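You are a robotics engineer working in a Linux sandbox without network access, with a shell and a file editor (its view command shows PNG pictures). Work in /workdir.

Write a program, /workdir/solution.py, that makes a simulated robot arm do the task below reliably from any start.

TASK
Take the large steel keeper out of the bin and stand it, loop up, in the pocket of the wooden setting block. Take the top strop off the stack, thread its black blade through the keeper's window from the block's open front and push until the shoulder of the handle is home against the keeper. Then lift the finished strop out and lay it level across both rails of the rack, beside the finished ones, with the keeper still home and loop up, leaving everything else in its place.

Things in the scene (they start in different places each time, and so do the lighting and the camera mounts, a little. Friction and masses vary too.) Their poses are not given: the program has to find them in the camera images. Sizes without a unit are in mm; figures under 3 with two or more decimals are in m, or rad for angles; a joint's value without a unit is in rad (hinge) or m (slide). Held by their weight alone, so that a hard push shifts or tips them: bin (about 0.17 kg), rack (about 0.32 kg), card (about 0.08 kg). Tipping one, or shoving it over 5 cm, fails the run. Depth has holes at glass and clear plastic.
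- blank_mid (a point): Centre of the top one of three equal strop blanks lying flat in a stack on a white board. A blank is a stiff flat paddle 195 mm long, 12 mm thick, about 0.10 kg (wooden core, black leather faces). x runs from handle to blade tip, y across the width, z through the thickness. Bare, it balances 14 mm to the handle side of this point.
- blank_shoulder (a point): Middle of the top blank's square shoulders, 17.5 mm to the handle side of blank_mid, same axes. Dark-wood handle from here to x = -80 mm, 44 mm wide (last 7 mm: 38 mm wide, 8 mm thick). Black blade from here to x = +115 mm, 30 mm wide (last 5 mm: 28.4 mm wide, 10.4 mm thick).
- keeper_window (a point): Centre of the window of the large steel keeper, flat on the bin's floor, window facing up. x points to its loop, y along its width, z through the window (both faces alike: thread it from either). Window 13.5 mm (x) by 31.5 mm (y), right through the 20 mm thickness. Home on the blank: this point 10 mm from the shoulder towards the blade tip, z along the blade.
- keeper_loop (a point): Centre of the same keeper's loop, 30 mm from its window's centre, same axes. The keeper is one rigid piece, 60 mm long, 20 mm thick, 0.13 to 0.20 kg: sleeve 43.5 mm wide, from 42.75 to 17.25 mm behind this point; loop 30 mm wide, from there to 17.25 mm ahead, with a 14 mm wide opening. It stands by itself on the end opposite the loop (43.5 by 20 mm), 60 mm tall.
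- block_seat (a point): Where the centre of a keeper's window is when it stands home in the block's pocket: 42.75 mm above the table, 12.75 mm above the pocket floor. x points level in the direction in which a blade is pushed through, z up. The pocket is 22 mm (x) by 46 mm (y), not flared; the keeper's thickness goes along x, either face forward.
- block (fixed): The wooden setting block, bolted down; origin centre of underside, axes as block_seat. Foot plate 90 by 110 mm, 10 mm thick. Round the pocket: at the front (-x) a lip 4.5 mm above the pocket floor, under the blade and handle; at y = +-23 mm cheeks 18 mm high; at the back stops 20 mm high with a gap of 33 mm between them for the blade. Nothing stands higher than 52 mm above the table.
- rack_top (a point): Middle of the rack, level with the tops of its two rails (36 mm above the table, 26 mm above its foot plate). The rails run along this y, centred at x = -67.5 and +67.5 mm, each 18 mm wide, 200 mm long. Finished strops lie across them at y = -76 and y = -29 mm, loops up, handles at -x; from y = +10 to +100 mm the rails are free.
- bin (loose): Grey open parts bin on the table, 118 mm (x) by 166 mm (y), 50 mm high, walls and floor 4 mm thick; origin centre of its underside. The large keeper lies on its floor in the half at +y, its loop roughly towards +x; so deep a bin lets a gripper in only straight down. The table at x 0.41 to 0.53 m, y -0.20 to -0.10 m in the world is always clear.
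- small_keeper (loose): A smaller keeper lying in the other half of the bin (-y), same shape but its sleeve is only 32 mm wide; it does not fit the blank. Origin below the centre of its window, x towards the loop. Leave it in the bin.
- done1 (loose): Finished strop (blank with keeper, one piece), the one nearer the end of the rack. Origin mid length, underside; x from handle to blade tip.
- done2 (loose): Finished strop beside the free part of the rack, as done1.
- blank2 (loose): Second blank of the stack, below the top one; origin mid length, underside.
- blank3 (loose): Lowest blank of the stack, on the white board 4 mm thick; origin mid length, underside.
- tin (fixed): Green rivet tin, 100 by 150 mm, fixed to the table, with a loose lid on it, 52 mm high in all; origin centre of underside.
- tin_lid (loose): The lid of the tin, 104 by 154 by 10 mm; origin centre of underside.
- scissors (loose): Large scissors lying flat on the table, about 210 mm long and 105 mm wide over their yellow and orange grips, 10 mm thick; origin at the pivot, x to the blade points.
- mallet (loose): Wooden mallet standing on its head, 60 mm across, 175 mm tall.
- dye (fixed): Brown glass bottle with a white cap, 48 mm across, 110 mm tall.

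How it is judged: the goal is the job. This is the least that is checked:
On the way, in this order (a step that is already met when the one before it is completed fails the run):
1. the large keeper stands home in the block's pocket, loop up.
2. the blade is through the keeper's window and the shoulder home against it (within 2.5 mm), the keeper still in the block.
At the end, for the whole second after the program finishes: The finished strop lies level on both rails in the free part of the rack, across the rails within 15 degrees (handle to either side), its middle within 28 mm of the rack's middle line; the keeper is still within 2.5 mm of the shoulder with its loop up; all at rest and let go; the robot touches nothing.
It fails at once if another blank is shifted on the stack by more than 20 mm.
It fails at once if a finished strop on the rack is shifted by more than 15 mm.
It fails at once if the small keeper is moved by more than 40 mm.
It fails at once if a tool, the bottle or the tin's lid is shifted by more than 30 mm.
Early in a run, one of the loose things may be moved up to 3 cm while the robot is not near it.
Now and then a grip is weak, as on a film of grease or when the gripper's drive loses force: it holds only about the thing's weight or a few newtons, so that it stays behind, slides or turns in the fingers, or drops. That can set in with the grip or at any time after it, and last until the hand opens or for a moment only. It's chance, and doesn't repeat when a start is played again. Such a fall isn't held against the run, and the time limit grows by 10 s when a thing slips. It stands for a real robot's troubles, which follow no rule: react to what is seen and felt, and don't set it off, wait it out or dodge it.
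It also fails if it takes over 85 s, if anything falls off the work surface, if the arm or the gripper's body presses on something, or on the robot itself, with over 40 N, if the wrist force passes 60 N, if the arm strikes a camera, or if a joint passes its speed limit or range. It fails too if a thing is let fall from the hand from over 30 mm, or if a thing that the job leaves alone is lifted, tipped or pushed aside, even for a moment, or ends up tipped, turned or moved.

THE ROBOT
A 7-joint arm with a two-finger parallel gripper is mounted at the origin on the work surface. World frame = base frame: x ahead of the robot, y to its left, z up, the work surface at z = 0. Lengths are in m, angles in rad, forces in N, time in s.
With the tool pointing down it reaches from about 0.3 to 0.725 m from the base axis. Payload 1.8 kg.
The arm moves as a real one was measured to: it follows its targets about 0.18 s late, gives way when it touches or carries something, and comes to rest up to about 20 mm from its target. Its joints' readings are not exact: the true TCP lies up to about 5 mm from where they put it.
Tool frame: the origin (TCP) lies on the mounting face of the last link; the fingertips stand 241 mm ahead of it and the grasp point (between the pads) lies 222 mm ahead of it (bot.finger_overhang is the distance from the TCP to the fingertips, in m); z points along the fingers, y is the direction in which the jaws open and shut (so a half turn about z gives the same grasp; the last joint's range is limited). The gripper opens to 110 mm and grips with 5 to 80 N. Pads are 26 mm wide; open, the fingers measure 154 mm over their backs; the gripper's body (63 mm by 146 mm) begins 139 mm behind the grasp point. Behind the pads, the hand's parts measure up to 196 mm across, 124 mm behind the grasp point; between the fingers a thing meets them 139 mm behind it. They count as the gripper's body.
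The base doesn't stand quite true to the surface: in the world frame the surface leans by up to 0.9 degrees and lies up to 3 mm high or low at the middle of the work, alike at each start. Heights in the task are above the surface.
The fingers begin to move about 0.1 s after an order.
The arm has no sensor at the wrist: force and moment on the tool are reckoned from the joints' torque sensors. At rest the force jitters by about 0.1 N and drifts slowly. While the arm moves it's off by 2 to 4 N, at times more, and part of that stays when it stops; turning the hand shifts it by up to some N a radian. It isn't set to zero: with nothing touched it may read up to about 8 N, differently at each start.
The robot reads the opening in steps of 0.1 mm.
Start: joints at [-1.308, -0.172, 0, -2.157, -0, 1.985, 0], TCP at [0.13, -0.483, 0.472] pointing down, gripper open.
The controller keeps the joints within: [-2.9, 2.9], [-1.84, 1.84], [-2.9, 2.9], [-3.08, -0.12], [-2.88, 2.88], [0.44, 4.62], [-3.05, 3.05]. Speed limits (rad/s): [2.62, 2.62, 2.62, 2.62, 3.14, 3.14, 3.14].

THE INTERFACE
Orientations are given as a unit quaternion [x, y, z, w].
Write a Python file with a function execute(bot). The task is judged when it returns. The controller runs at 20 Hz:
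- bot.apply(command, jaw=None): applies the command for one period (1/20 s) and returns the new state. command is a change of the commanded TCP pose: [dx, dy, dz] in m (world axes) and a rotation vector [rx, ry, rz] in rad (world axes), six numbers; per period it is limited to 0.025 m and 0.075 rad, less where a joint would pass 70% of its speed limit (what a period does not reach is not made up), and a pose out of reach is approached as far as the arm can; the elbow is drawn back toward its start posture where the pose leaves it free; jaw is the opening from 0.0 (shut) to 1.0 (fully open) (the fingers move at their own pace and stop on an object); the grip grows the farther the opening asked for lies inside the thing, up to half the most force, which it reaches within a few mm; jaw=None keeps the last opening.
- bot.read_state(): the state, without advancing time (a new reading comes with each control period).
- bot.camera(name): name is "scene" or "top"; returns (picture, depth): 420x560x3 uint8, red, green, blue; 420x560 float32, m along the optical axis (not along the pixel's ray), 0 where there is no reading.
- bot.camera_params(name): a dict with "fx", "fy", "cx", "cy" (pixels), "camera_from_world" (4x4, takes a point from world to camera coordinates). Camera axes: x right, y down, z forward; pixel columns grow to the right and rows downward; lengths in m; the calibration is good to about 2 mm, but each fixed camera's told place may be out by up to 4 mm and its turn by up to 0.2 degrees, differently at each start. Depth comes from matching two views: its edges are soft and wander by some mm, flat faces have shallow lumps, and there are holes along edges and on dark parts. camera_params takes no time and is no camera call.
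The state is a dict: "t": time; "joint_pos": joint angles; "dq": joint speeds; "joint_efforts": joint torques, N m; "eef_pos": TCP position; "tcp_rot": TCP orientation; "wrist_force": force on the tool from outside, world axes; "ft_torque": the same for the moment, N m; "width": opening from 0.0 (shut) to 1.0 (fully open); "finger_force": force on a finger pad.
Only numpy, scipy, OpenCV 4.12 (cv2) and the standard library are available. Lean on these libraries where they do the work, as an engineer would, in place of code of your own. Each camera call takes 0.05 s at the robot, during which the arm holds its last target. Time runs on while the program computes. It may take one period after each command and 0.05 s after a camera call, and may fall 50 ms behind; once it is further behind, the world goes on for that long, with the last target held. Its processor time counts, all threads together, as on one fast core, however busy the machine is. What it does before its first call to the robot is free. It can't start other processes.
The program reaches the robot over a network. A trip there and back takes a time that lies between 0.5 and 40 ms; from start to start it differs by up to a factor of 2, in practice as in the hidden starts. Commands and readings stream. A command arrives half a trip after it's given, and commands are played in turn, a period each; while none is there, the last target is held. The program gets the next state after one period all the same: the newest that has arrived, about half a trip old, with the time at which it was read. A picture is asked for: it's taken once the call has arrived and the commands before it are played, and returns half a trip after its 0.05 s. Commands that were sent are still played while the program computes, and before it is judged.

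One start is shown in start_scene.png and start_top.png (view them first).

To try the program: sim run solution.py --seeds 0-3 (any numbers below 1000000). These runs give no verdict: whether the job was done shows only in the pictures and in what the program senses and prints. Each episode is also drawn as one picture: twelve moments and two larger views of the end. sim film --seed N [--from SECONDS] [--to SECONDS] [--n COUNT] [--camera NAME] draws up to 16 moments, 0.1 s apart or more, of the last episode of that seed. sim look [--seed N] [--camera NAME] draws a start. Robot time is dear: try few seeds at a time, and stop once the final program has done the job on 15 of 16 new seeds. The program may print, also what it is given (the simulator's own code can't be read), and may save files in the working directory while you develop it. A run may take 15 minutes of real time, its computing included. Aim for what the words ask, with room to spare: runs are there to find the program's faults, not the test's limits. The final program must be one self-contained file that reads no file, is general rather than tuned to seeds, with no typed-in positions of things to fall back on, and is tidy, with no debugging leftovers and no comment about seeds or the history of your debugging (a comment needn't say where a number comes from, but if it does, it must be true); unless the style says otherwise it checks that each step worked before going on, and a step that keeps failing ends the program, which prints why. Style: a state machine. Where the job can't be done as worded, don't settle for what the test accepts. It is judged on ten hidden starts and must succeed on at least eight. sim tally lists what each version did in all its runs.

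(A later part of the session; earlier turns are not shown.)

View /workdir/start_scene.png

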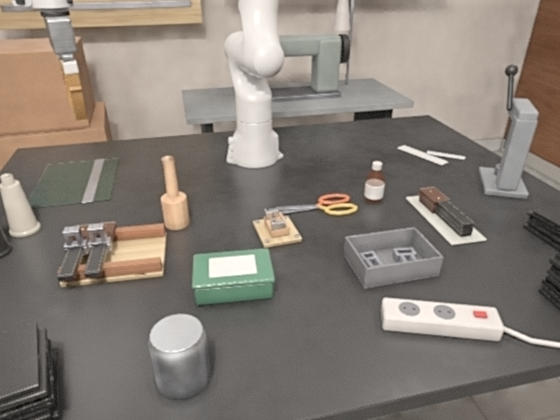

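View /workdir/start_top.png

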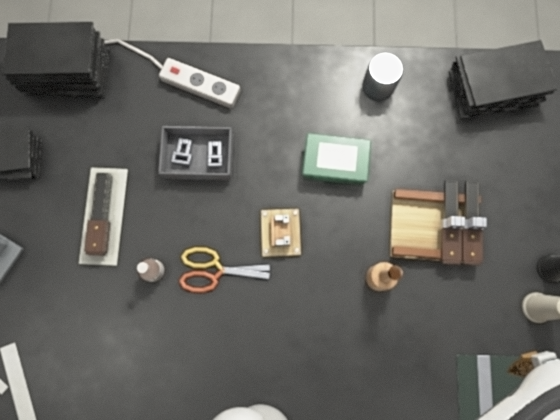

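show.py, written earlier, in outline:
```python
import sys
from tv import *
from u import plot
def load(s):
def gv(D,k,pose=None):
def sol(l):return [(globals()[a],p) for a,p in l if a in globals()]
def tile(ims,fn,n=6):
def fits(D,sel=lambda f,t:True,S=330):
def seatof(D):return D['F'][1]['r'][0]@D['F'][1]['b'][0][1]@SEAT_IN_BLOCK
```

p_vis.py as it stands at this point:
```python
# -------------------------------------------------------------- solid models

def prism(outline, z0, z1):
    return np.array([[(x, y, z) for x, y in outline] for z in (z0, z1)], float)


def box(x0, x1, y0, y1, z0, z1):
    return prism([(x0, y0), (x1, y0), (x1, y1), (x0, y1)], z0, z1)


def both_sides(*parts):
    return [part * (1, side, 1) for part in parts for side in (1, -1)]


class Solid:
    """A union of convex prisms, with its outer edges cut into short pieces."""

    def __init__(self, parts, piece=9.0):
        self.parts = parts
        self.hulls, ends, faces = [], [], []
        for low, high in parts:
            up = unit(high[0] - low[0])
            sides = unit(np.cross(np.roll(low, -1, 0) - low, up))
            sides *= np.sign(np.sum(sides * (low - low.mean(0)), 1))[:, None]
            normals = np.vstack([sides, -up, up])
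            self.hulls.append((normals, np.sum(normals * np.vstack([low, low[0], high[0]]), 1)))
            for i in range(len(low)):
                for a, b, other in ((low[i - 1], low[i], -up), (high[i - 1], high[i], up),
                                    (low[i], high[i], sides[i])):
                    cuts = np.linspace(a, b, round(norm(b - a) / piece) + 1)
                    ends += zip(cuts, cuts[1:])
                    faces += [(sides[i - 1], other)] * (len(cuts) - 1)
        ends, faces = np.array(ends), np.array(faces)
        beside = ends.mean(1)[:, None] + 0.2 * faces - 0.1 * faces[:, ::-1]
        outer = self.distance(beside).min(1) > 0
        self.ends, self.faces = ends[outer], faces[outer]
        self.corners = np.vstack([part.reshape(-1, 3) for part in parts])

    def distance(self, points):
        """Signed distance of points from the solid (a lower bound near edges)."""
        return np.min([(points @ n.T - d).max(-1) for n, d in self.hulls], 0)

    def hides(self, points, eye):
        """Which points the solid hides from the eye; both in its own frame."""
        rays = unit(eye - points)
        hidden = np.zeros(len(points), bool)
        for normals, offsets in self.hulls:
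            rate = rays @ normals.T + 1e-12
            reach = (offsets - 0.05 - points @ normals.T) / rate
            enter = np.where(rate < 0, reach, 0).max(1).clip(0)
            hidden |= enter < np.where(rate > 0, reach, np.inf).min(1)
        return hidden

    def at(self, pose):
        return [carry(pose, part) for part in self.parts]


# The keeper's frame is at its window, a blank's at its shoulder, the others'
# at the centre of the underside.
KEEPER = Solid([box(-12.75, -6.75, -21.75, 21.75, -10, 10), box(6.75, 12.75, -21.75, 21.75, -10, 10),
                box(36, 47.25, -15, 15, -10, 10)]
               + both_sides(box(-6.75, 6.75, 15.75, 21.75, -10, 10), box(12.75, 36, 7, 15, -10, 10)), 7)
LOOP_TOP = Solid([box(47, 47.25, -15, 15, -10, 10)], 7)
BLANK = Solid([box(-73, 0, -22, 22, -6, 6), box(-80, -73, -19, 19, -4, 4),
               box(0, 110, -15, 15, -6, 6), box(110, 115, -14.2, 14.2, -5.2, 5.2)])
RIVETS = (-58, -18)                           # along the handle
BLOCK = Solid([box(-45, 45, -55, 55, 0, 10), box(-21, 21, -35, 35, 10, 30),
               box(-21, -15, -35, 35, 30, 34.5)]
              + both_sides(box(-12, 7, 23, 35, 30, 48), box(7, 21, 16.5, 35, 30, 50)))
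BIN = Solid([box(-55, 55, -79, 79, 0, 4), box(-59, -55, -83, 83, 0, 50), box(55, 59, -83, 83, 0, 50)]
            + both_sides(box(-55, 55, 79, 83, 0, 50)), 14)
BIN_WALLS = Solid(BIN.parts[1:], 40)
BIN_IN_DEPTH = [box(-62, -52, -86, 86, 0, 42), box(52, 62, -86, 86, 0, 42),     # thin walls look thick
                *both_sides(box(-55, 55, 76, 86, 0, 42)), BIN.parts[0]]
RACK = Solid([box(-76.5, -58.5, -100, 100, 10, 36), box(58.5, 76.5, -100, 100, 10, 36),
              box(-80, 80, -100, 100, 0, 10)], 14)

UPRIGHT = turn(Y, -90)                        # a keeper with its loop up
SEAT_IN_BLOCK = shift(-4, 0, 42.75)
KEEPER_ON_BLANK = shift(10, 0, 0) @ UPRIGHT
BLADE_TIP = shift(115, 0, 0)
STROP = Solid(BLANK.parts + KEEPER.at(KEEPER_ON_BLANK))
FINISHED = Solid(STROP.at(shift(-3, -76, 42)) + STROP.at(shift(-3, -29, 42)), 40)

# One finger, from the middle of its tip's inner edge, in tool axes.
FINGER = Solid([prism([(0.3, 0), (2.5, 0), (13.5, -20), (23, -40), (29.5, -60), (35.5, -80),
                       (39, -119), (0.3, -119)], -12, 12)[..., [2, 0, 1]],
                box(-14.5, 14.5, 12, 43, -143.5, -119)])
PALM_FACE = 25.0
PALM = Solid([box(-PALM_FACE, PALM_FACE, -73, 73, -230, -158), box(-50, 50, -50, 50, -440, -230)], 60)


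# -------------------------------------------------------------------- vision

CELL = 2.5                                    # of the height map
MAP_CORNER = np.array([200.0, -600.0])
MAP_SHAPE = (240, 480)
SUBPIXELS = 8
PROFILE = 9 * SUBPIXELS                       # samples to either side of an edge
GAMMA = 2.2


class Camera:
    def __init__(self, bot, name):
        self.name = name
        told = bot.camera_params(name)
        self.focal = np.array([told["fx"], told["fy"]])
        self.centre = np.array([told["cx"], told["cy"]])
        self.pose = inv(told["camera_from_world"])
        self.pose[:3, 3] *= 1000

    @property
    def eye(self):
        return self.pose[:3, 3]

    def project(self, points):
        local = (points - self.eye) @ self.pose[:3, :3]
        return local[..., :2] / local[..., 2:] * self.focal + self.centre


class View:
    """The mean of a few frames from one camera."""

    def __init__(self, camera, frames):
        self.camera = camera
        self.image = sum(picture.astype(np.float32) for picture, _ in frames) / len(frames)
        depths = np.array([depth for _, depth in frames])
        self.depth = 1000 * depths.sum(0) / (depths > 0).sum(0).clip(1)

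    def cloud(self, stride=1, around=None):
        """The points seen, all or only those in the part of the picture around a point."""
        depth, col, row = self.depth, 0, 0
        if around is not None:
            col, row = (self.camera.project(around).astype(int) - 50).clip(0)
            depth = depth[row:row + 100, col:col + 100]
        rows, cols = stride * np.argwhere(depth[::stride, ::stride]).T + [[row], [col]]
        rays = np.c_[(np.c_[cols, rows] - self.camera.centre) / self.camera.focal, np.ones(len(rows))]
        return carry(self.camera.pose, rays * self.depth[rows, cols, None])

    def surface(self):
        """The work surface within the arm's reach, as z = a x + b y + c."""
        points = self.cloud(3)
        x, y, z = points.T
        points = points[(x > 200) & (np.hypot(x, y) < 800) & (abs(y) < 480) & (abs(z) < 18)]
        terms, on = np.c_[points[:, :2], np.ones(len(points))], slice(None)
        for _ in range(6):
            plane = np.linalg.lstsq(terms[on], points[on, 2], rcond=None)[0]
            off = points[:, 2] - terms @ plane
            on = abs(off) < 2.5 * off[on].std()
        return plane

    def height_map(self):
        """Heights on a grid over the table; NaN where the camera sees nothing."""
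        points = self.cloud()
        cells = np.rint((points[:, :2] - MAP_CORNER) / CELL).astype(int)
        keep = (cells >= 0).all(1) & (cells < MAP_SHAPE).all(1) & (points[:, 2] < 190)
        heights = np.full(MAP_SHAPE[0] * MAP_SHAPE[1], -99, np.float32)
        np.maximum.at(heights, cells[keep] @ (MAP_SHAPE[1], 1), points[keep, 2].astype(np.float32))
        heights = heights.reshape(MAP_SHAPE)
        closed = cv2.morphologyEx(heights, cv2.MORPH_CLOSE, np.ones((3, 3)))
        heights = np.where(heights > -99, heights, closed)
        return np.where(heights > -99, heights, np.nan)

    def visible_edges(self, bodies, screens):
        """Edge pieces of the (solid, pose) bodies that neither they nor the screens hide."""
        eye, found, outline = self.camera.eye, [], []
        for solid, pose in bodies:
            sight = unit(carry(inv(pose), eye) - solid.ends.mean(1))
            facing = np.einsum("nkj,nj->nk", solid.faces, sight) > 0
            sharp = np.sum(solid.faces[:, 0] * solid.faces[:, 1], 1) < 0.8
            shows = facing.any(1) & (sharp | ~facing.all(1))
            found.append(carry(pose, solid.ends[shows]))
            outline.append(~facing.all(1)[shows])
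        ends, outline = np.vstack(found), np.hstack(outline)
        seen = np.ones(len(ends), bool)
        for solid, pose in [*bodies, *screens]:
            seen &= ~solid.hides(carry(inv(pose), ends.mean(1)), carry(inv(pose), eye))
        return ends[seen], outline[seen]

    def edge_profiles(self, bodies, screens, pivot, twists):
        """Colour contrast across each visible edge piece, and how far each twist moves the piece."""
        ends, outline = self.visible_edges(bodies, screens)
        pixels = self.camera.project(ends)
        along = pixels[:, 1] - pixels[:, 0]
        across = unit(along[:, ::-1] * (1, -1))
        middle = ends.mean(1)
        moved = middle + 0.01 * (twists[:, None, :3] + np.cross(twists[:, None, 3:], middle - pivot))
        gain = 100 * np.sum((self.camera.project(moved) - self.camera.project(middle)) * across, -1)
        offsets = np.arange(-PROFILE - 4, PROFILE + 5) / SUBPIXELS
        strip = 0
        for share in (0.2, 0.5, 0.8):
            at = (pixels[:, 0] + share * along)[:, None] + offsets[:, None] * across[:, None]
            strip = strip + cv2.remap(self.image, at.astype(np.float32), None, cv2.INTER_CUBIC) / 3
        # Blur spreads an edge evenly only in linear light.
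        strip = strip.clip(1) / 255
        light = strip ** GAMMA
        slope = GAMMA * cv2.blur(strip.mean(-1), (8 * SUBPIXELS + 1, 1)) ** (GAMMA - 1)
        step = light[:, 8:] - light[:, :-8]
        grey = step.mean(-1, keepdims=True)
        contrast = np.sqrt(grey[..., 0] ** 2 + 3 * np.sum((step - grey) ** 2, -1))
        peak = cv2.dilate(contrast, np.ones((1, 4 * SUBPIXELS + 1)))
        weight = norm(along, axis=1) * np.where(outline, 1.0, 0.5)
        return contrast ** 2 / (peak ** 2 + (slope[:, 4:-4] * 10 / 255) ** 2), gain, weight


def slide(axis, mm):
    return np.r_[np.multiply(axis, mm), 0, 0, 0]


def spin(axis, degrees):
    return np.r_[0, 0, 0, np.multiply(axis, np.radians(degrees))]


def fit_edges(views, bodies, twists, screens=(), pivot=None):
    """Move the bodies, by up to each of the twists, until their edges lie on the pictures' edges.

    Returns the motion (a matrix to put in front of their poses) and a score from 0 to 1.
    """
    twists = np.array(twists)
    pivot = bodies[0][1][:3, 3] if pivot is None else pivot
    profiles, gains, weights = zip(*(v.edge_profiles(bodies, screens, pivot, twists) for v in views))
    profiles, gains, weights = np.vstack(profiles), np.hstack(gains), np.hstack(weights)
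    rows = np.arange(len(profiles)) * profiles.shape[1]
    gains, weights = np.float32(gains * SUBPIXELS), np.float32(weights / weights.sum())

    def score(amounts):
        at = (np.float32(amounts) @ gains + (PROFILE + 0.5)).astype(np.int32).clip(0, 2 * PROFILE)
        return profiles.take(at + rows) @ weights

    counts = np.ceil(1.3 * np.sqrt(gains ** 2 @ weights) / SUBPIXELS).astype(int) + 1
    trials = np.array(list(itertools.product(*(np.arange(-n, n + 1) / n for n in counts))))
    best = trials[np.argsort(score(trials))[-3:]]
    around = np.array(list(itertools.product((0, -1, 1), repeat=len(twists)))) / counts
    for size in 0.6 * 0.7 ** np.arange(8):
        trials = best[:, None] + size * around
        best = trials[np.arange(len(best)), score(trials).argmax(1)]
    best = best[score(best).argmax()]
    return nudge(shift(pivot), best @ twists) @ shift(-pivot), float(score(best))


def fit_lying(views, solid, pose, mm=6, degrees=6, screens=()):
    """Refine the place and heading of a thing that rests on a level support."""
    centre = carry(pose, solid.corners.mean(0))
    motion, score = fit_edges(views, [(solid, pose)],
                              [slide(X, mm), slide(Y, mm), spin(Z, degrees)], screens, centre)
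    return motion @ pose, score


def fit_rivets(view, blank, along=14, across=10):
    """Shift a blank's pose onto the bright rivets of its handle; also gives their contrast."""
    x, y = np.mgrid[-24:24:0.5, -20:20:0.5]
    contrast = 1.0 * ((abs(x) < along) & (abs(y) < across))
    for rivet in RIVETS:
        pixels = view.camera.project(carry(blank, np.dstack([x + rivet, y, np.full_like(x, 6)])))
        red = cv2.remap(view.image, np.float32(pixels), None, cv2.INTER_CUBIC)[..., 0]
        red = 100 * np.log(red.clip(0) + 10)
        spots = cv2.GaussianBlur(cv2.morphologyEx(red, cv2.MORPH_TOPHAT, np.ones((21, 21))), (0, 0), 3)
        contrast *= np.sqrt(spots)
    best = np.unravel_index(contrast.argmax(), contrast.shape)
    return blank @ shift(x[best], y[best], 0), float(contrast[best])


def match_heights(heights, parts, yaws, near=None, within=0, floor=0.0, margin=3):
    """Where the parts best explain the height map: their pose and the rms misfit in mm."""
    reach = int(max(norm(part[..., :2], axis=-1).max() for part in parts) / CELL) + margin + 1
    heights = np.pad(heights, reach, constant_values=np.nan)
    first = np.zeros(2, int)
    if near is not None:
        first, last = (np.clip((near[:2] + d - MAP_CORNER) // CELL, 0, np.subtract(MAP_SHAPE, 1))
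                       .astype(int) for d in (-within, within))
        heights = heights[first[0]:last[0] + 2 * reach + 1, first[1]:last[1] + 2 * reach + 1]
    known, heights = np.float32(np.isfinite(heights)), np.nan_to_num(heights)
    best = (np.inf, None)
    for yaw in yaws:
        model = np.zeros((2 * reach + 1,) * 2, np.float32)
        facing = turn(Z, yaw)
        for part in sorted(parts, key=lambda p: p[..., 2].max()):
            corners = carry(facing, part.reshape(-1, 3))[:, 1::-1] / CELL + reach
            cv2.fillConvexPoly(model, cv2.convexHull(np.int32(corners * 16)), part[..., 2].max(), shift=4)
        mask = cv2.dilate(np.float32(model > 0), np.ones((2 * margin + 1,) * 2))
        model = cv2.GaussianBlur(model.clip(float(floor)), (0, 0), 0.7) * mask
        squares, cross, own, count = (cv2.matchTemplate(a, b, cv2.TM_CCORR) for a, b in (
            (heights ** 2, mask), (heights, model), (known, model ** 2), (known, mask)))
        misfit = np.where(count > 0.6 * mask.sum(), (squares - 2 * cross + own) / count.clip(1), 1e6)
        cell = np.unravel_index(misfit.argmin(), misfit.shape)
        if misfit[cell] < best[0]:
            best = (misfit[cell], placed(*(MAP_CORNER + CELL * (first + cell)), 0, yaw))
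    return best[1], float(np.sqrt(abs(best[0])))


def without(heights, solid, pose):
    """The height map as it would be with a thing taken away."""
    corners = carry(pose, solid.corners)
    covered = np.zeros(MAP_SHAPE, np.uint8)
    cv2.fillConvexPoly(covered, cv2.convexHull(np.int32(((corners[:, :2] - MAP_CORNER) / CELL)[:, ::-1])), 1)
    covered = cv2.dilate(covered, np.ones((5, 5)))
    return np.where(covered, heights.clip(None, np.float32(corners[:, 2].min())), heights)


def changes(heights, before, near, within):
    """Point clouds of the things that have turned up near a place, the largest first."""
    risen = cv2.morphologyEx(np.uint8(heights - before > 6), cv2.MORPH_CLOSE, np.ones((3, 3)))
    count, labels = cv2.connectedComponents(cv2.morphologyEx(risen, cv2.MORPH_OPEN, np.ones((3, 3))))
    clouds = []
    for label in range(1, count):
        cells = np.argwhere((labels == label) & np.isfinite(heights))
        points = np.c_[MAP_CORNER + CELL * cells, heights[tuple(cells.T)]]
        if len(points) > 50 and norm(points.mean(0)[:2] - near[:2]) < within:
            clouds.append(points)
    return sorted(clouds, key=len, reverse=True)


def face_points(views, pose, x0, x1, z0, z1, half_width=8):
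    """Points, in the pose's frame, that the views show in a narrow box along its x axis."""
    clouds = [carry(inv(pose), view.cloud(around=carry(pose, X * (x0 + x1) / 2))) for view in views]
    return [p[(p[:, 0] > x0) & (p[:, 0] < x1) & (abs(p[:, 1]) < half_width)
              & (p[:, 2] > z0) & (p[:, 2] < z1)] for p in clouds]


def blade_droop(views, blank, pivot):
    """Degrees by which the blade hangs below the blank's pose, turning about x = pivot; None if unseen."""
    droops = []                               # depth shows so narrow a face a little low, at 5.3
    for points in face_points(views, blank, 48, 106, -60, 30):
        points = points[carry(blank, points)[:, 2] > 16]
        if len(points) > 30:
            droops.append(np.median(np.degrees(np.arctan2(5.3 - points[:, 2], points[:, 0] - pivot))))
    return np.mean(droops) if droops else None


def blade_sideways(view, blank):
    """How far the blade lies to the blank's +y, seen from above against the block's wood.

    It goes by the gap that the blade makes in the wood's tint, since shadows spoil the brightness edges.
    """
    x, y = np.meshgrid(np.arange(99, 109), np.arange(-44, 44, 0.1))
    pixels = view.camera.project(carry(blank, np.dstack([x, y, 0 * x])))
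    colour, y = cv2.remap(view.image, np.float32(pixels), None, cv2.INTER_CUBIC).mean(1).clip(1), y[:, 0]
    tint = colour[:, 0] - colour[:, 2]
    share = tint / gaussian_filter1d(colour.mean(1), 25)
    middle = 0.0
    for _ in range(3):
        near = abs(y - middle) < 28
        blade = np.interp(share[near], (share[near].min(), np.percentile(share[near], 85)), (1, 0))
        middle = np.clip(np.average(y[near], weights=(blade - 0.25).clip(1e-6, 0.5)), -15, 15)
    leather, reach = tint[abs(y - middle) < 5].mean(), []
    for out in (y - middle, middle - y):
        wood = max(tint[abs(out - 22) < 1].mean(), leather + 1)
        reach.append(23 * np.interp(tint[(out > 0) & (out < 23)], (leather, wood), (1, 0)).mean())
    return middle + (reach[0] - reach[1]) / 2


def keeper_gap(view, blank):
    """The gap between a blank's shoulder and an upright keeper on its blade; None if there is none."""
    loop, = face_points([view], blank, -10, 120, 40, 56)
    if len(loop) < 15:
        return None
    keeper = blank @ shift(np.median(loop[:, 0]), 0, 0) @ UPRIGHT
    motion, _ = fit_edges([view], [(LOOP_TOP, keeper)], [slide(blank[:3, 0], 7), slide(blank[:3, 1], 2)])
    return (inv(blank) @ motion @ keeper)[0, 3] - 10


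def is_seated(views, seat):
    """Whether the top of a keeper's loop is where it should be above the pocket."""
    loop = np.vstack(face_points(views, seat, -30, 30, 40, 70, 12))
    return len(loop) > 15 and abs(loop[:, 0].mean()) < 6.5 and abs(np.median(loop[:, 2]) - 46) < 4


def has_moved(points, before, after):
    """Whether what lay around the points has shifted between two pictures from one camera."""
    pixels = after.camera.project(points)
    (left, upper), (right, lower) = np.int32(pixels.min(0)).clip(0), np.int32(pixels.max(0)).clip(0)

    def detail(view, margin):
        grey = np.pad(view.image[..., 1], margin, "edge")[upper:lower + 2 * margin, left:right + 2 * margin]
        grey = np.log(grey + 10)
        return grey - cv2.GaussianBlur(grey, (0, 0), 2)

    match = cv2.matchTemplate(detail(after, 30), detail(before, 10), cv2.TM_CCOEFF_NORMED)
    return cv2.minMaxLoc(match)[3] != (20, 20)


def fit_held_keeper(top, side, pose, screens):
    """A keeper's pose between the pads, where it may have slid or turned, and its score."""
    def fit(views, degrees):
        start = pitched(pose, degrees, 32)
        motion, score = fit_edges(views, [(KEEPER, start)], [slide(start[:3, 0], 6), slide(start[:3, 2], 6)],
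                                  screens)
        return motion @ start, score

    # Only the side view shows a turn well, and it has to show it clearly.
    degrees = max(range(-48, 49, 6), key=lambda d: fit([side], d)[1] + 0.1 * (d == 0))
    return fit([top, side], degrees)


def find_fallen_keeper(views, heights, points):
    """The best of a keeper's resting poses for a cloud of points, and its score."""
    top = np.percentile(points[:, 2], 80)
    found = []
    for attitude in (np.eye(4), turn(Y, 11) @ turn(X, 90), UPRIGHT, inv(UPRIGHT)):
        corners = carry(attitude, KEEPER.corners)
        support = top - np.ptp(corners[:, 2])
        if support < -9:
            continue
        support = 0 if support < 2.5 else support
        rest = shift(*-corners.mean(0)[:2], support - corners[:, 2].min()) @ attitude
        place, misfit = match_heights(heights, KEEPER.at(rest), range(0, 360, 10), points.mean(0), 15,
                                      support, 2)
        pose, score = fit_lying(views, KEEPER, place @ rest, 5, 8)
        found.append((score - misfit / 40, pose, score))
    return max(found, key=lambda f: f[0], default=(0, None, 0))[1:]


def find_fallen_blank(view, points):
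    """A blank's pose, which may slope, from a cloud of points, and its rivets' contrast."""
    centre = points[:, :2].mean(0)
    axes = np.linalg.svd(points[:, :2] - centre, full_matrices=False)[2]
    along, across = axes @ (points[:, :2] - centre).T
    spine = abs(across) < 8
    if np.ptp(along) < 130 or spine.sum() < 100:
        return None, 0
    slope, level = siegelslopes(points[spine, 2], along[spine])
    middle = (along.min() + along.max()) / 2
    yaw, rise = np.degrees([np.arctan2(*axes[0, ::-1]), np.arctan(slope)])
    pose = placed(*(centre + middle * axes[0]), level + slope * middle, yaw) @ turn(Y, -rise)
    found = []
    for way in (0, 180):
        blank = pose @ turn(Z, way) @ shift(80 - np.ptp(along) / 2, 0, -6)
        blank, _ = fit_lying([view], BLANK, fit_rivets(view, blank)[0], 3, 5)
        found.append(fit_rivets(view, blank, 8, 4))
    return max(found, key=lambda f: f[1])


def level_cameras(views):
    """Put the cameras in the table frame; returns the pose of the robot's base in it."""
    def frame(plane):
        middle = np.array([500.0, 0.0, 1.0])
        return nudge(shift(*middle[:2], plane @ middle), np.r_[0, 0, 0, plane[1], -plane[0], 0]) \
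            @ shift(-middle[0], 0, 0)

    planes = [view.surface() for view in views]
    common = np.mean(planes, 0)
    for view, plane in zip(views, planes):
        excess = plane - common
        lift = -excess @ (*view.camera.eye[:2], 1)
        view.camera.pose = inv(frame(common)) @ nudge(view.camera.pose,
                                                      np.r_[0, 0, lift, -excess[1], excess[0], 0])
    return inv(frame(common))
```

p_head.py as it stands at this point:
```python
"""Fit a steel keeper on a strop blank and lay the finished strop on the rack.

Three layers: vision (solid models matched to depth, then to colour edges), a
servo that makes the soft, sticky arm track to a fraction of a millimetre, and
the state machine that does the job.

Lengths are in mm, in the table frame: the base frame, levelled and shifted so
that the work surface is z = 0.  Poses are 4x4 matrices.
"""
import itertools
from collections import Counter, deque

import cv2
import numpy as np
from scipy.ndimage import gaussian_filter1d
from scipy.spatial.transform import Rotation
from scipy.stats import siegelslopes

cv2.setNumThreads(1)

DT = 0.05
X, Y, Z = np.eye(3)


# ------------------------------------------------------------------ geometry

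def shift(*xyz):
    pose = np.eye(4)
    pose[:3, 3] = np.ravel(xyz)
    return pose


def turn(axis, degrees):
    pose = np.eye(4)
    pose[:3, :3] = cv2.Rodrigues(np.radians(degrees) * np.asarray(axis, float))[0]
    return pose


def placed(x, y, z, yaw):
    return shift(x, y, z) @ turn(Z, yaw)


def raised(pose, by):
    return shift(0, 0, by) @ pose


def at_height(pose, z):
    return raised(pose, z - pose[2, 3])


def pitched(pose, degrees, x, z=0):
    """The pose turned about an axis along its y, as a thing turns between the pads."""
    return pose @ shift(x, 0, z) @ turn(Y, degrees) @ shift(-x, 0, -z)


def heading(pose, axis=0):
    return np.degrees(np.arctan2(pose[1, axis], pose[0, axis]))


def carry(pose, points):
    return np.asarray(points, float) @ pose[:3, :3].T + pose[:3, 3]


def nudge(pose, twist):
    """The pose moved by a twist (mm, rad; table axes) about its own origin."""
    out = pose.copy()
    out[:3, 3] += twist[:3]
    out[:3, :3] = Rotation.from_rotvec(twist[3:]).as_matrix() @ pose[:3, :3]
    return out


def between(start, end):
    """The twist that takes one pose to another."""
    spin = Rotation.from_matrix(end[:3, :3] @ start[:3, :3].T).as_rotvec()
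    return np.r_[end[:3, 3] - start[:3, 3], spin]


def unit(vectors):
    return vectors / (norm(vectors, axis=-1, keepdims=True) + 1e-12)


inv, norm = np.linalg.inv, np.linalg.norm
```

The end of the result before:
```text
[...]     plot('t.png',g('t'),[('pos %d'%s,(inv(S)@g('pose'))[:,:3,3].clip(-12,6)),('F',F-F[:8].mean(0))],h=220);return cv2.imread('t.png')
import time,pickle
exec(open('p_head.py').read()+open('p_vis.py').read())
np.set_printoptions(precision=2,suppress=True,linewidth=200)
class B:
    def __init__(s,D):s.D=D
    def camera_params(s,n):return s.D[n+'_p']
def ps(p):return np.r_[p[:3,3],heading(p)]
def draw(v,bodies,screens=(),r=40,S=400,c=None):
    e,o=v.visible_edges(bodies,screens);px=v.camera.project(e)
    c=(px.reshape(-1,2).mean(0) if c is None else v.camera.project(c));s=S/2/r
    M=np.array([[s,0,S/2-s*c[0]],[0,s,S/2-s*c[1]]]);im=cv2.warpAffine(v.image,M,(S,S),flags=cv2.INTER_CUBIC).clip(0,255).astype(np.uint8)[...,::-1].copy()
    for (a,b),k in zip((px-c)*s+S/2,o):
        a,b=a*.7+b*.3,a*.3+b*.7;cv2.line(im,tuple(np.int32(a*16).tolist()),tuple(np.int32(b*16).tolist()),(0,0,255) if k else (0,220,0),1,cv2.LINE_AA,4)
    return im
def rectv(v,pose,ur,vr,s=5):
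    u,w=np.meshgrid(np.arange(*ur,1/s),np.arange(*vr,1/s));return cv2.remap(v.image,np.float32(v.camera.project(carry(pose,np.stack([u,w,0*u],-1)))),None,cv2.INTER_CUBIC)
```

```bash
cd /workdir; python3 show.py 105 0 13; python3 - <<'E'
from show import *
D=load(105)
for f in D['F'][:16]: print(D['V'][f['v'][0][0]][0],round(D['V'][f['v'][0][0]][2],1),f['b'][0][0],ps(f['b'][0][1]),ps(f['r'][0]@f['b'][0][1]),round(f['r'][1],2))
E
```

View /workdir/b.png

```text
top 0.1 BLOCK [480.   17.5   0.  -90. ] [480.4   19.19   0.   -90.34] 0.74
top 0.1 BLOCK [480.4   19.19   0.   -90.34] [480.39  19.39   0.   -90.18] 0.76
scene 0.3 BLOCK [480.39  19.39   0.   -90.18] [463.57  16.11   0.   -90.18] 0.48
top 0.1 RACK [515. 390.   0.   0.] [515.62 389.27   0.     0.42] 0.72
top 0.7 BIN [ 655. -180.    0.   -5.] [ 647.89 -177.72    0.     -2.51] 0.56
top 0.7 KEEPER [ 632.5 -140.    14.     5. ] [ 634.   -138.18   14.      5.  ] 0.61
scene 0.8 KEEPER [ 634.   -138.18   14.      5.  ] [ 633.57 -138.88   14.      5.  ] 0.34
scene 4.1 FINGER [ 667.34 -151.84   60.2     4.96] [ 672.17 -145.92   53.9     4.96] 0.6
top 8.9 BIN [ 655. -180.    0.    0.] [ 647.29 -175.99    0.     -2.47] 0.52
top 8.9 KEEPER [ 637.5 -115.    14.   -10. ] [ 637.8  -118.3    14.     -0.68] 0.53
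top 8.9 KEEPER [ 665.26 -140.21   10.     80.  ] [ 673.95 -140.4    10.     92.44] 0.31
scene 9.0 KEEPER [ 637.8  -118.3    14.     -0.68] [ 628.96 -118.89   14.     -0.68] 0.34
scene 11.7 FINGER [ 667.1  -134.93   58.83   -0.72] [ 669.62 -135.1    55.02   -0.72] 0.64
top 16.4 BIN [ 655. -200.    0.    0.] [ 648.94 -197.11    0.     -0.74] 0.49
top 16.4 KEEPER [ 637.5 -155.    14.     5. ] [ 639.34 -154.78   14.      8.46] 0.56
top 16.4 KEEPER [ 637.29 -157.24   10.     10.  ] [ 640.47 -154.92   10.      8.27] 0.4
```

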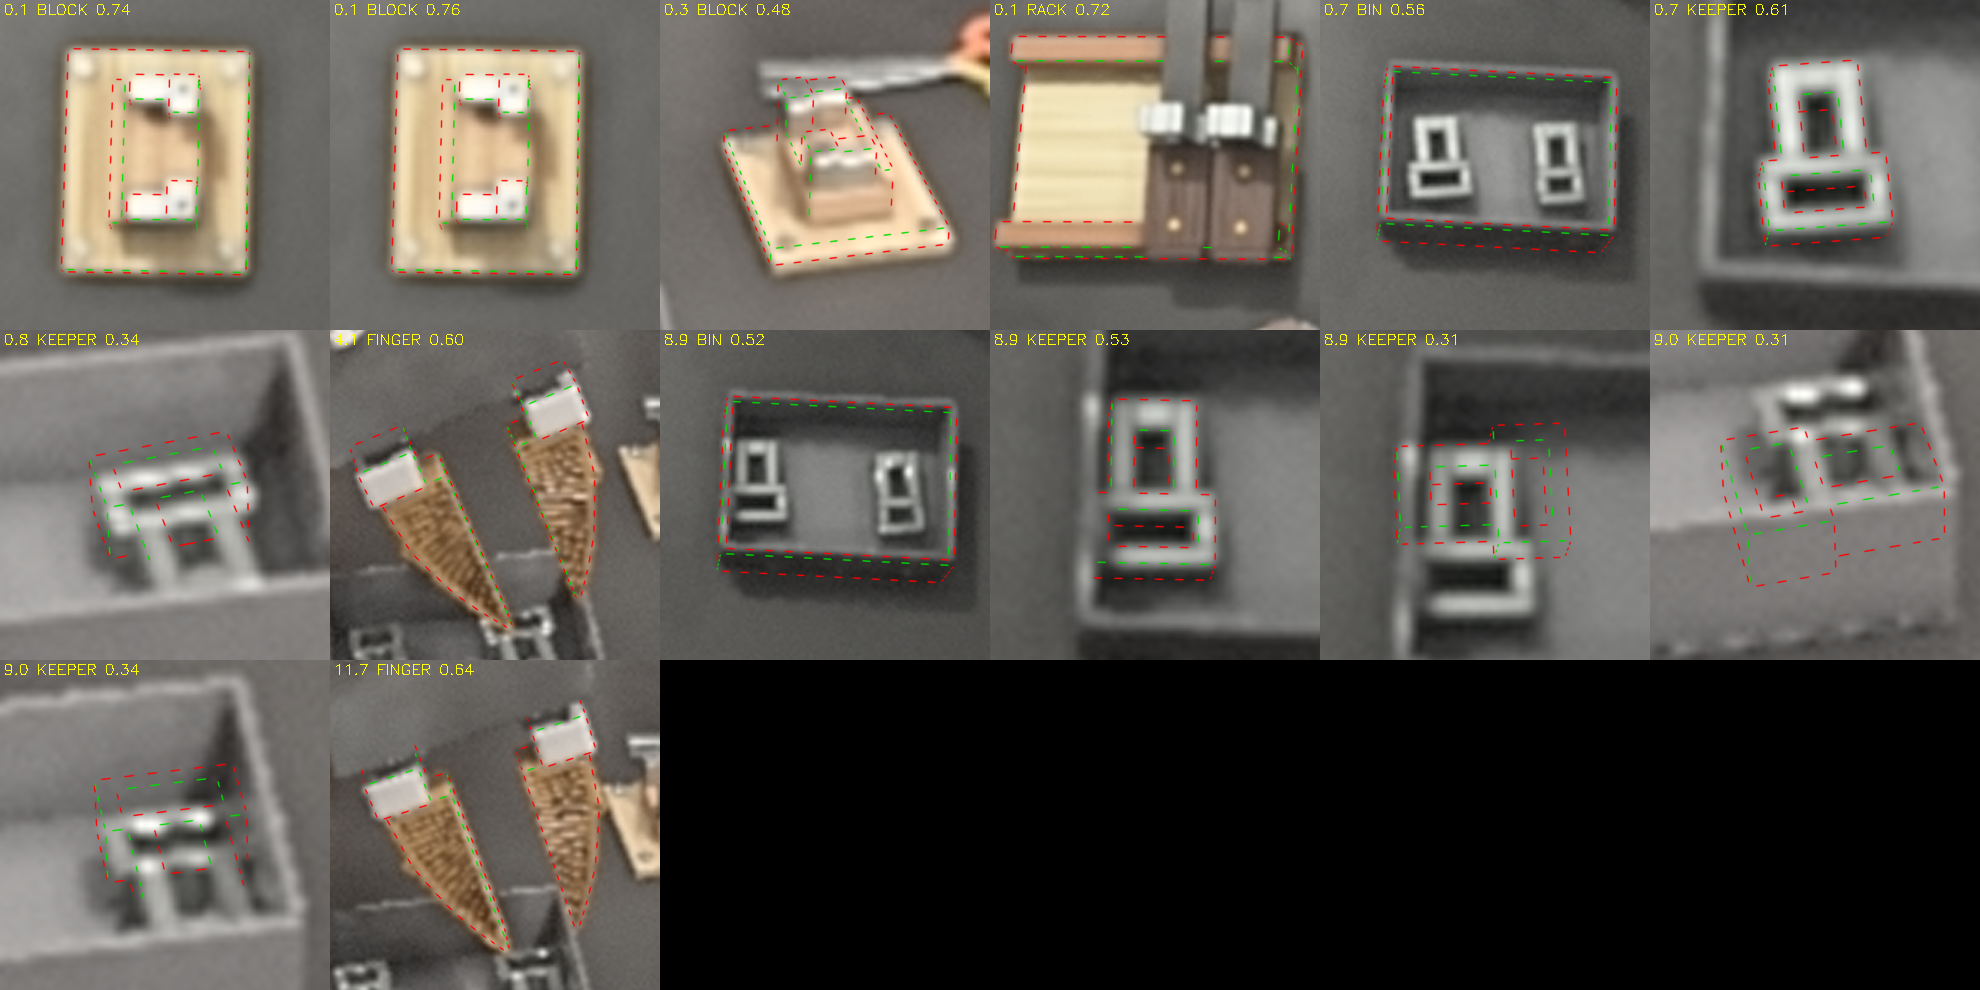

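```bash
cd /workdir; ls d/; cat > reg.py <<'E'
from show import *
import glob,re
from scipy.optimize import least_squares
for s in sorted(int(re.findall(r'\d+',f)[0]) for f in glob.glob('d/run*.pk')):
  try:
    D=load(s);top,scene=gv(D,0),gv(D,1);top.camera=Camera(B(D),'top');scene.camera=Camera(B(D),'scene');level_cameras([top,scene])
    g=top.height_map()
    block,_=match_heights(g,BLOCK.parts,(-100,-90,-80));block,_=match_heights(g,BLOCK.parts,range(0,360,6),block[:3,3],20)
    block,_=fit_lying([top],BLOCK,fit_lying([top],BLOCK,block)[0],2,2)
    rack,_=match_heights(g,RACK.parts+FINISHED.parts,range(-18,19,6));rack,_=fit_lying([top],RACK,rack,10,7,[(FINISHED,rack)])
    bin_,_=fit_lying([top],BIN,match_heights(g,BIN_IN_DEPTH,range(-20,21,5))[0],9,6)
    m,sc=fit_edges([scene],[(BLOCK,block)],[slide(X,14),slide(Y,14)])
    m2,sc2=fit_edges([scene],[(BLOCK,block),(RACK,rack),(BIN,bin_)],[slide(X,12),slide(Y,12)],[(FINISHED,rack)])
    t=time.time()
    p=scene.cloud(around=block[:3,3]);p=p[(p[:,2]>13)&(norm(p[:,:2]-block[:2,3],axis=1)<55)]
    r=least_squares(lambda d:BLOCK.distance(carry(inv(block),p-(*d,0))),(0.,0.),loss='soft_l1',f_scale=1.5,diff_step=None).x
    t=time.time()-t
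    st=shift(*r,0);m3,sc3=fit_edges([scene],[(BLOCK,st@block)],[slide(X,4),slide(Y,4)])
    F=[f for f in D['F'] if f['b'][0][0]=='KEEPER' and D['V'][f['v'][0][0]][0]=='scene']
    print(s,m[:2,3],round(sc,2),'| all',m2[:2,3],round(sc2,2),'| depth',r,round(t,3),'|',(m3@st)[:2,3],round(sc3,2),'| keeper',F[0]['r'][0][:2,3],round(F[0]['r'][1],2))
  except Exception as e:print(s,repr(e))
E
python3 reg.py
```

```text
ex1.pk
ex2.pk
qd.npy
run1.pk
run10.pk
run105.pk
run11.pk
run12.pk
run13.pk
run14.pk
run15.pk
run16.pk
run17.pk
run18.pk
run19.pk
run2.pk
run20.pk
run21.pk
run22.pk
run23.pk
run24.pk
run3.pk
run4.pk
run5.pk
run6.pk
run7.pk
run8.pk
run9.pk
s0.pk
s1.pk
s2.pk
s3.pk
s4.pk
s5.pk
s6.pk
s7.pk
1 [ 5.25 -6.41] 0.57 | all [ 7.41 -6.08] 0.45 | depth [ 2.   -7.64] 0.023 | [ 4.75 -6.29] 0.59 | keeper [-1.41  1.14] 0.78
2 [-4.09 -2.21] 0.55 | all [-3.35 -1.54] 0.49 | depth [-7.48 -2.65] 0.024 | [-4.83 -1.95] 0.56 | keeper [ 0.   -0.48] 0.72
3 [0.32 0.32] 0.51 | all [-2.72  0.94] 0.58 | depth [-2.31 -0.7 ] 0.015 | [0.44 0.08] 0.52 | keeper [ 0.14 -0.14] 0.69
4 [ 2.35 -0.9 ] 0.64 | all [ 0.19 -0.93] 0.48 | depth [-0.01 -1.06] 0.029 | [ 2.41 -0.93] 0.65 | keeper [-2.   -0.67] 0.59
5 [ 7.21 -0.95] 0.62 | all [5.76 0.05] 0.53 | depth [ 2.42 -1.08] 0.022 | [ 7.16 -1.18] 0.61 | keeper [-1.5   0.79] 0.77
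6 [ 1.75 -0.77] 0.59 | all [ 2.4  -0.94] 0.51 | depth [ 0.65 -0.49] 0.017 | [ 1.9  -0.88] 0.59 | keeper [1.34 0.08] 0.77
7 [1.72 1.86] 0.54 | all [7.36 0.65] 0.48 | depth [4.07 0.88] 0.023 | [1.49 1.86] 0.54 | keeper [ 5.   -2.19] 0.65
8 [0.97 4.74] 0.5 | all [1.41 5.28] 0.49 | depth [-1.12  5.71] 0.024 | [1.   4.63] 0.51 | keeper [ 1.45 -0.6 ] 0.63
9 [-6.15 -1.58] 0.49 | all [-6.85 -1.14] 0.48 | depth [-8.48 -3.07] 0.026 | [-6.81 -1.92] 0.54 | keeper [-1.57  1.42] 0.74
10 [0.   5.09] 0.6 | all [-0.95  5.94] 0.48 | depth [-2.5   4.74] 0.022 | [-0.13  5.07] 0.67 | keeper [-3.    3.31] 0.63
11 [-1.43 -1.57] 0.59 | all [-1.23 -1.58] 0.51 | depth [-2.29 -0.53] 0.024 | [-1.13 -1.56] 0.61 | keeper [ 0.46 -0.87] 0.65
12 [-2.32  3.71] 0.55 | all [-1.67  5.03] 0.45 | depth [-4.15  5.24] 0.027 | [-2.36  3.67] 0.58 | keeper [-0.45  1.  ] 0.79
13 [ 0.2  -1.02] 0.55 | all [-1.79 -0.36] 0.49 | depth [-3.39 -0.48] 0.022 | [-0.92 -0.81] 0.55 | keeper [-1.5   0.79] 0.73
14 [ 2.35 -4.3 ] 0.54 | all [ 2.89 -3.45] 0.55 | depth [-0.01 -5.32] 0.013 | [ 1.73 -4.28] 0.53 | keeper [-0.65  0.  ] 0.63
15 [-4.99 -1.5 ] 0.56 | all [-4.8 -1.2] 0.47 | depth [-7.44 -1.39] 0.019 | [-5.28 -1.26] 0.57 | keeper [1.16 0.19] 0.7
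16 [2.62 4.4 ] 0.6 | all [2.24 5.01] 0.52 | depth [0.03 4.52] 0.031 | [2.53 4.32] 0.61 | keeper [0.95 0.66] 0.75
17 [ 6.63 -3.32] 0.6 | all [ 4.15 -2.78] 0.48 | depth [ 2.73 -4.5 ] 0.024 | [ 6.53 -3.19] 0.59 | keeper [-1.75  0.7 ] 0.71
18 [1.16 2.76] 0.59 | all [0.21 2.66] 0.49 | depth [-0.89  2.  ] 0.017 | [0.56 2.89] 0.6 | keeper [ 0.28 -1.31] 0.69
19 [-3.06 -1.05] 0.58 | all [-4.18 -1.2 ] 0.52 | depth [-5.84 -1.04] 0.025 | [-2.92 -0.97] 0.58 | keeper [ 0.1  -0.66] 0.71
20 [ 3.02 -2.29] 0.54 | all [ 2.4 -2.4] 0.46 | depth [ 1.35 -1.64] 0.013 | [ 3.26 -2.17] 0.55 | keeper [ 0.  -3.9] 0.59
21 [-2.79 -3.48] 0.54 | all [-2.23 -3.07] 0.56 | depth [-5.11 -4.51] 0.026 | [-2.59 -3.66] 0.56 | keeper [0.19 0.38] 0.71
22 [-3.24  4.42] 0.49 | all [-1.47  4.8 ] 0.54 | depth [-2.67  3.48] 0.019 | [1.96 4.54] 0.49 | keeper [ 4.33 -0.03] 0.65
23 [-0.96  4.64] 0.58 | all [1.44 4.37] 0.55 | depth [-0.92  3.36] 0.019 | [-0.79  4.69] 0.59 | keeper [2.33 0.15] 0.61
24 [ 1.4 -0.1] 0.55 | all [1.39 0.1 ] 0.48 | depth [-1.78 -1.07] 0.021 | [ 1.3  -0.07] 0.55 | keeper [-0.68 -0.34] 0.74
105 [-16.82  -3.28] 0.48 | all [-4.29 -3.66] 0.42 | depth [-8.64 -5.01] 0.023 | [-6.03 -4.84] 0.51 | keeper [-0.43 -0.71] 0.34
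```

```bash
cd /workdir; python3 - <<'E'
s=open('p_vis.py').read()
s=s.replace('''def fit_rivets(''','''def fit_depth(view, solid, pose):
    """The level motion that puts a solid onto the points that a slanting view shows around it."""
    points = view.cloud(around=pose[:3, 3])
    points = points[(points[:, 2] > 13) & (norm(points[:, :2] - pose[:2, 3], axis=1) < 55)]
    points[:, :2] += 2.3 * unit((view.camera.eye - pose[:3, 3])[:2])     # soft edges make it look farther off
    fit = least_squares(lambda d: solid.distance(carry(inv(pose), points - (*d, 0))), (0.0, 0.0),
                        loss="soft_l1", f_scale=1.5)
    return shift(*fit.x, 0)


def fit_rivets(''')
open('p_vis.py','w').write(s)
s=open('p_head.py').read()
s=s.replace("from scipy.spatial","from scipy.optimize import least_squares\nfrom scipy.spatial")
open('p_head.py','w').write(s)
s=open('reg.py').read()
a=s.index("    m2,sc2");b=s.index("    F=[f")
s=s[:a]+'''    st=fit_depth(scene,BLOCK,block);m3,sc3=fit_edges([scene],[(BLOCK,st@block)],[slide(X,2),slide(Y,2)])
'''+s[b:]
a=s.index("    print(s,m");b=s.index("  except")
s=s[:a]+'''    print(s,m[:2,3],'depth',st[:2,3],'new',(m3@st)[:2,3],round(sc3,2),'ref',m[:2,3]+F[0]['r'][0][:2,3])\n'''+s[b:]
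open('reg.py','w').write(s)
E
python3 reg.py; python3 - <<'E'
from show import *
import glob,re
for s in [*range(12,25),105]:
    D=load(s);print(s,[(f['b'][0][0],D['V'][f['v'][0][0]][0][0],round(f['r'][1],2)) for f in D['F'] if len(f['tw'])!=2 or f['b'][0][0]!='KEEPER'][:22])
E
```

```text
1 [ 5.25 -6.41] depth [ 4.2 -8.3] new [ 4.72 -6.28] 0.58 ref [ 3.84 -5.27]
2 [-4.09 -2.21] depth [-5.24 -3.15] new [-4.81 -2.15] 0.56 ref [-4.09 -2.69]
3 [0.32 0.32] depth [-0.07 -1.22] new [0.35 0.38] 0.51 ref [0.46 0.18]
4 [ 2.35 -0.9 ] depth [ 2.23 -1.57] new [ 2.52 -1.27] 0.64 ref [ 0.35 -1.57]
5 [ 7.21 -0.95] depth [ 4.63 -1.71] new [ 6.94 -0.78] 0.59 ref [ 5.71 -0.15]
6 [ 1.75 -0.77] depth [ 2.88 -1.03] new [ 1.83 -0.95] 0.59 ref [ 3.09 -0.69]
7 [1.72 1.86] depth [6.3  0.26] new [2.58 1.66] 0.53 ref [ 6.73 -0.33]
8 [0.97 4.74] depth [1.11 5.13] new [1.11 4.58] 0.51 ref [2.42 4.14]
9 [-6.15 -1.58] depth [-6.24 -3.59] new [-6.13 -1.71] 0.53 ref [-7.73 -0.16]
10 [0.   5.09] depth [-0.26  4.24] new [-0.4   5.03] 0.66 ref [-3.   8.4]
11 [-1.43 -1.57] depth [-0.05 -1.03] new [-1.34 -1.43] 0.6 ref [-0.97 -2.44]
12 [-2.32  3.71] depth [-1.93  4.66] new [-1.86  3.86] 0.57 ref [-2.77  4.71]
13 [ 0.2  -1.02] depth [-1.17 -1.08] new [-0.35 -0.95] 0.55 ref [-1.3  -0.23]
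14 [ 2.35 -4.3 ] depth [ 2.22 -5.91] new [ 1.8  -4.41] 0.53 ref [ 1.7 -4.3]
15 [-4.99 -1.5 ] depth [-5.24 -2.05] new [-4.87 -1.61] 0.57 ref [-3.83 -1.31]
16 [2.62 4.4 ] depth [2.29 3.95] new [2.58 4.2 ] 0.62 ref [3.57 5.06]
17 [ 6.63 -3.32] depth [ 4.97 -5.05] new [ 5.81 -3.05] 0.58 ref [ 4.88 -2.63]
18 [1.16 2.76] depth [1.34 1.44] new [0.99 2.64] 0.59 ref [1.44 1.45]
19 [-3.06 -1.05] depth [-3.62 -1.65] new [-2.7  -1.09] 0.58 ref [-2.96 -1.71]
20 [ 3.02 -2.29] depth [ 3.57 -2.21] new [ 3.06 -2.21] 0.54 ref [ 3.02 -6.19]
21 [-2.79 -3.48] depth [-2.9  -5.14] new [-3.43 -3.36] 0.55 ref [-2.6  -3.11]
22 [-3.24  4.42] depth [-0.41  3.02] new [1.58 4.55] 0.5 ref [1.09 4.39]
23 [-0.96  4.64] depth [1.32 2.81] new [-0.74  4.73] 0.58 ref [1.37 4.79]
24 [ 1.4 -0.1] depth [ 0.46 -1.61] new [ 1.27 -0.01] 0.55 ref [ 0.72 -0.44]
105 [-16.82  -3.28] depth [-6.43 -5.65] new [-5.62 -4.79] 0.5 ref [-17.25  -3.99]
12 [('BLOCK', 't', 0.78), ('BLOCK', 't', 0.79), ('BLOCK', 's', 0.55), ('BIN', 't', 0.53), ('KEEPER', 't', 0.59), ('FINGER', 's', 0.51), ('FINGER', 't', 0.58), ('KEEPER', 't', 0.67), ('FINGER', 't', 0.51), ('KEEPER', 't', 0.54), ('KEEPER', 't', 0.2), ('KEEPER', 't', 0.2), ('KEEPER', 't', 0.22), ('KEEPER', 't', 0.35), ('KEEPER', 't', 0.59), ('KEEPER', 't', 0.52), ('KEEPER', 't', 0.47), ('KEEPER', 't', 0.3), ('KEEPER', 't', 0.27), ('KEEPER', 't', 0.25), ('BLANK', 't', 0.53), ('FINGER', 's', 0.41)]
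13 [('BLOCK', 't', 0.72), ('BLOCK', 't', 0.72), ('BLOCK', 's', 0.55), ('BIN', 't', 0.5), ('KEEPER', 't', 0.59), ('FINGER', 's', 0.49), ('FINGER', 't', 0.54), ('KEEPER', 't', 0.67), ('FINGER', 't', 0.58), ('KEEPER', 't', 0.65), ('BLANK', 't', 0.53), ('FINGER', 's', 0.43), ('BLANK', 's', 0.64), ('RACK', 't', 0.52), ('STROP', 't', 0.45)]
14 [('BLOCK', 't', 0.77), ('BLOCK', 't', 0.77), ('BLOCK', 's', 0.54), ('BIN', 't', 0.49), ('KEEPER', 't', 0.68), ('FINGER', 's', 0.57), ('FINGER', 't', 0.65), ('KEEPER', 't', 0.64), ('FINGER', 't', 0.6), ('KEEPER', 't', 0.54), ('KEEPER', 't', 0.2), ('KEEPER', 't', 0.25), ('KEEPER', 't', 0.29), ('KEEPER', 't', 0.33), ('KEEPER', 't', 0.5), ('KEEPER', 't', 0.49), ('KEEPER', 't', 0.52), ('KEEPER', 't', 0.33), ('KEEPER', 't', 0.32), ('KEEPER', 't', 0.3), ('BLANK', 't', 0.48), ('FINGER', 's', 0.66)]
15 [('BLOCK', 't', 0.78), ('BLOCK', 't', 0.79), ('BLOCK', 's', 0.56), ('BIN', 't', 0.52), ('KEEPER', 't', 0.58), ('FINGER', 's', 0.59), ('FINGER', 't', 0.6), ('KEEPER', 't', 0.62), ('FINGER', 't', 0.53), ('KEEPER', 't', 0.63), ('BLANK', 't', 0.43), ('FINGER', 's', 0.57), ('BLANK', 's', 0.36), ('RACK', 't', 0.54), ('STROP', 't', 0.41)]
16 [('BLOCK', 't', 0.79), ('BLOCK', 't', 0.79), ('BLOCK', 's', 0.6), ('BIN', 't', 0.57), ('KEEPER', 't', 0.55), ('FINGER', 's', 0.53), ('FINGER', 't', 0.57), ('KEEPER', 't', 0.65), ('FINGER', 't', 0.49), ('KEEPER', 't', 0.57), ('BLANK', 't', 0.54), ('FINGER', 's', 0.51), ('BLANK', 's', 0.58), ('RACK', 't', 0.67), ('STROP', 't', 0.42)]
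17 [('BLOCK', 't', 0.74), ('BLOCK', 't', 0.75), ('BLOCK', 's', 0.6), ('BIN', 't', 0.57), ('KEEPER', 't', 0.52), ('FINGER', 's', 0.57), ('FINGER', 't', 0.53), ('KEEPER', 't', 0.65), ('FINGER', 't', 0.62), ('KEEPER', 't', 0.51), ('KEEPER', 't', 0.18), ('KEEPER', 't', 0.19), ('KEEPER', 't', 0.22), ('KEEPER', 't', 0.29), ('KEEPER', 't', 0.44), ('KEEPER', 't', 0.51), ('KEEPER', 't', 0.5), ('KEEPER', 't', 0.33), ('KEEPER', 't', 0.32), ('KEEPER', 't', 0.25), ('BLANK', 't', 0.48), ('FINGER', 's', 0.65)]
18 [('BLOCK', 't', 0.75), ('BLOCK', 't', 0.76), ('BLOCK', 's', 0.59), ('BIN', 't', 0.63), ('KEEPER', 't', 0.53), ('FINGER', 's', 0.49), ('FINGER', 't', 0.6), ('KEEPER', 't', 0.6), ('FINGER', 't', 0.6), ('KEEPER', 't', 0.67), ('BLANK', 't', 0.44), ('FINGER', 's', 0.52), ('BLANK', 's', 0.68), ('RACK', 't', 0.77), ('STROP', 't', 0.53)]
19 [('BLOCK', 't', 0.81), ('BLOCK', 't', 0.81), ('BLOCK', 's', 0.58), ('BIN', 't', 0.53), ('KEEPER', 't', 0.67), ('FINGER', 's', 0.51), ('BIN', 't', 0.5), ('KEEPER', 't', 0.21), ('KEEPER', 't', 0.62), ('FINGER', 't', 0.58), ('KEEPER', 't', 0.65), ('FINGER', 't', 0.53), ('KEEPER', 't', 0.6), ('BLANK', 't', 0.39), ('FINGER', 's', 0.52), ('BLANK', 's', 0.58), ('RACK', 't', 0.64), ('STROP', 't', 0.39)]
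20 [('BLOCK', 't', 0.76), ('BLOCK', 't', 0.76), ('BLOCK', 's', 0.54), ('BIN', 't', 0.63), ('KEEPER', 't', 0.59), ('FINGER', 's', 0.53), ('FINGER', 't', 0.58), ('KEEPER', 't', 0.67), ('FINGER', 't', 0.58), ('KEEPER', 't', 0.58), ('BLANK', 't', 0.45), ('FINGER', 's', 0.49), ('BLANK', 's', 0.59), ('RACK', 't', 0.71), ('STROP', 't', 0.46)]
21 [('BLOCK', 't', 0.74), ('BLOCK', 't', 0.74), ('BLOCK', 's', 0.54), ('RACK', 't', 0.72), ('BIN', 't', 0.53), ('KEEPER', 't', 0.66), ('FINGER', 's', 0.63), ('FINGER', 't', 0.58), ('KEEPER', 't', 0.62), ('FINGER', 't', 0.62), ('BLANK', 't', 0.5), ('FINGER', 's', 0.6), ('BLANK', 't', 0.51), ('BLANK', 't', 0.36), ('RACK', 't', 0.14), ('FINGER', 's', 0.51), ('BLANK', 's', 0.4), ('RACK', 't', 0.7), ('STROP', 't', 0.45), ('LOOP_TOP', 't', 0.8)]
22 [('BLOCK', 't', 0.75), ('BLOCK', 't', 0.76), ('BLOCK', 's', 0.49), ('RACK', 't', 0.68), ('BIN', 't', 0.58), ('KEEPER', 't', 0.67), ('FINGER', 's', 0.65), ('FINGER', 't', 0.57), ('KEEPER', 't', 0.65), ('FINGER', 't', 0.61), ('BLANK', 't', 0.51), ('FINGER', 's', 0.57), ('BLANK', 's', 0.35), ('RACK', 't', 0.67), ('BLANK', 't', 0.24), ('BLANK', 't', 0.45), ('RACK', 't', 0.66), ('LOOP_TOP', 't', 0.71), ('FINGER', 's', 0.63), ('RACK', 't', 0.67), ('STROP', 't', 0.45), ('LOOP_TOP', 't', 0.73)]
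23 [('BLOCK', 't', 0.78), ('BLOCK', 't', 0.79), ('BLOCK', 's', 0.58), ('RACK', 't', 0.73), ('BIN', 't', 0.54), ('KEEPER', 't', 0.55), ('FINGER', 's', 0.61), ('FINGER', 't', 0.6), ('KEEPER', 't', 0.65), ('FINGER', 't', 0.57), ('BIN', 't', 0.43), ('KEEPER', 't', 0.18), ('KEEPER', 't', 0.63), ('KEEPER', 't', 0.37), ('KEEPER', 't', 0.31), ('FINGER', 's', 0.56), ('FINGER', 't', 0.64), ('KEEPER', 't', 0.65), ('FINGER', 't', 0.58), ('BLANK', 't', 0.46), ('FINGER', 's', 0.58), ('BLANK', 's', 0.37)]
24 [('BLOCK', 't', 0.75), ('BLOCK', 't', 0.76), ('BLOCK', 's', 0.55), ('RACK', 't', 0.66), ('BIN', 't', 0.53), ('KEEPER', 't', 0.59), ('FINGER', 's', 0.44), ('FINGER', 't', 0.52), ('KEEPER', 't', 0.68), ('FINGER', 't', 0.61), ('BLANK', 't', 0.42), ('FINGER', 's', 0.45), ('BLANK', 's', 0.61), ('BLANK', 's', 0.53), ('BLANK', 't', 0.21), ('BLANK', 't', 0.36), ('RACK', 't', 0.12), ('LOOP_TOP', 't', 0.7), ('BLANK', 't', 0.22), ('BLANK', 't', 0.32), ('RACK', 't', 0.14), ('LOOP_TOP', 't', 0.7)]
105 [('BLOCK', 't', 0.74), ('BLOCK', 't', 0.76), ('BLOCK', 's', 0.48), ('RACK', 't', 0.72), ('BIN', 't', 0.56), ('KEEPER', 't', 0.61), ('FINGER', 's', 0.6), ('BIN', 't', 0.52), ('KEEPER', 't', 0.53), ('KEEPER', 't', 0.31), ('FINGER', 's', 0.64), ('BIN', 't', 0.49), ('KEEPER', 't', 0.56), ('KEEPER', 't', 0.4), ('KEEPER', 't', 0.32), ('KEEPER', 't', 0.33), ('KEEPER', 't', 0.24), ('FINGER', 's', 0.7), ('BIN', 't', 0.49), ('KEEPER', 't', 0.53), ('KEEPER', 't', 0.37), ('KEEPER', 't', 0.28)]
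```

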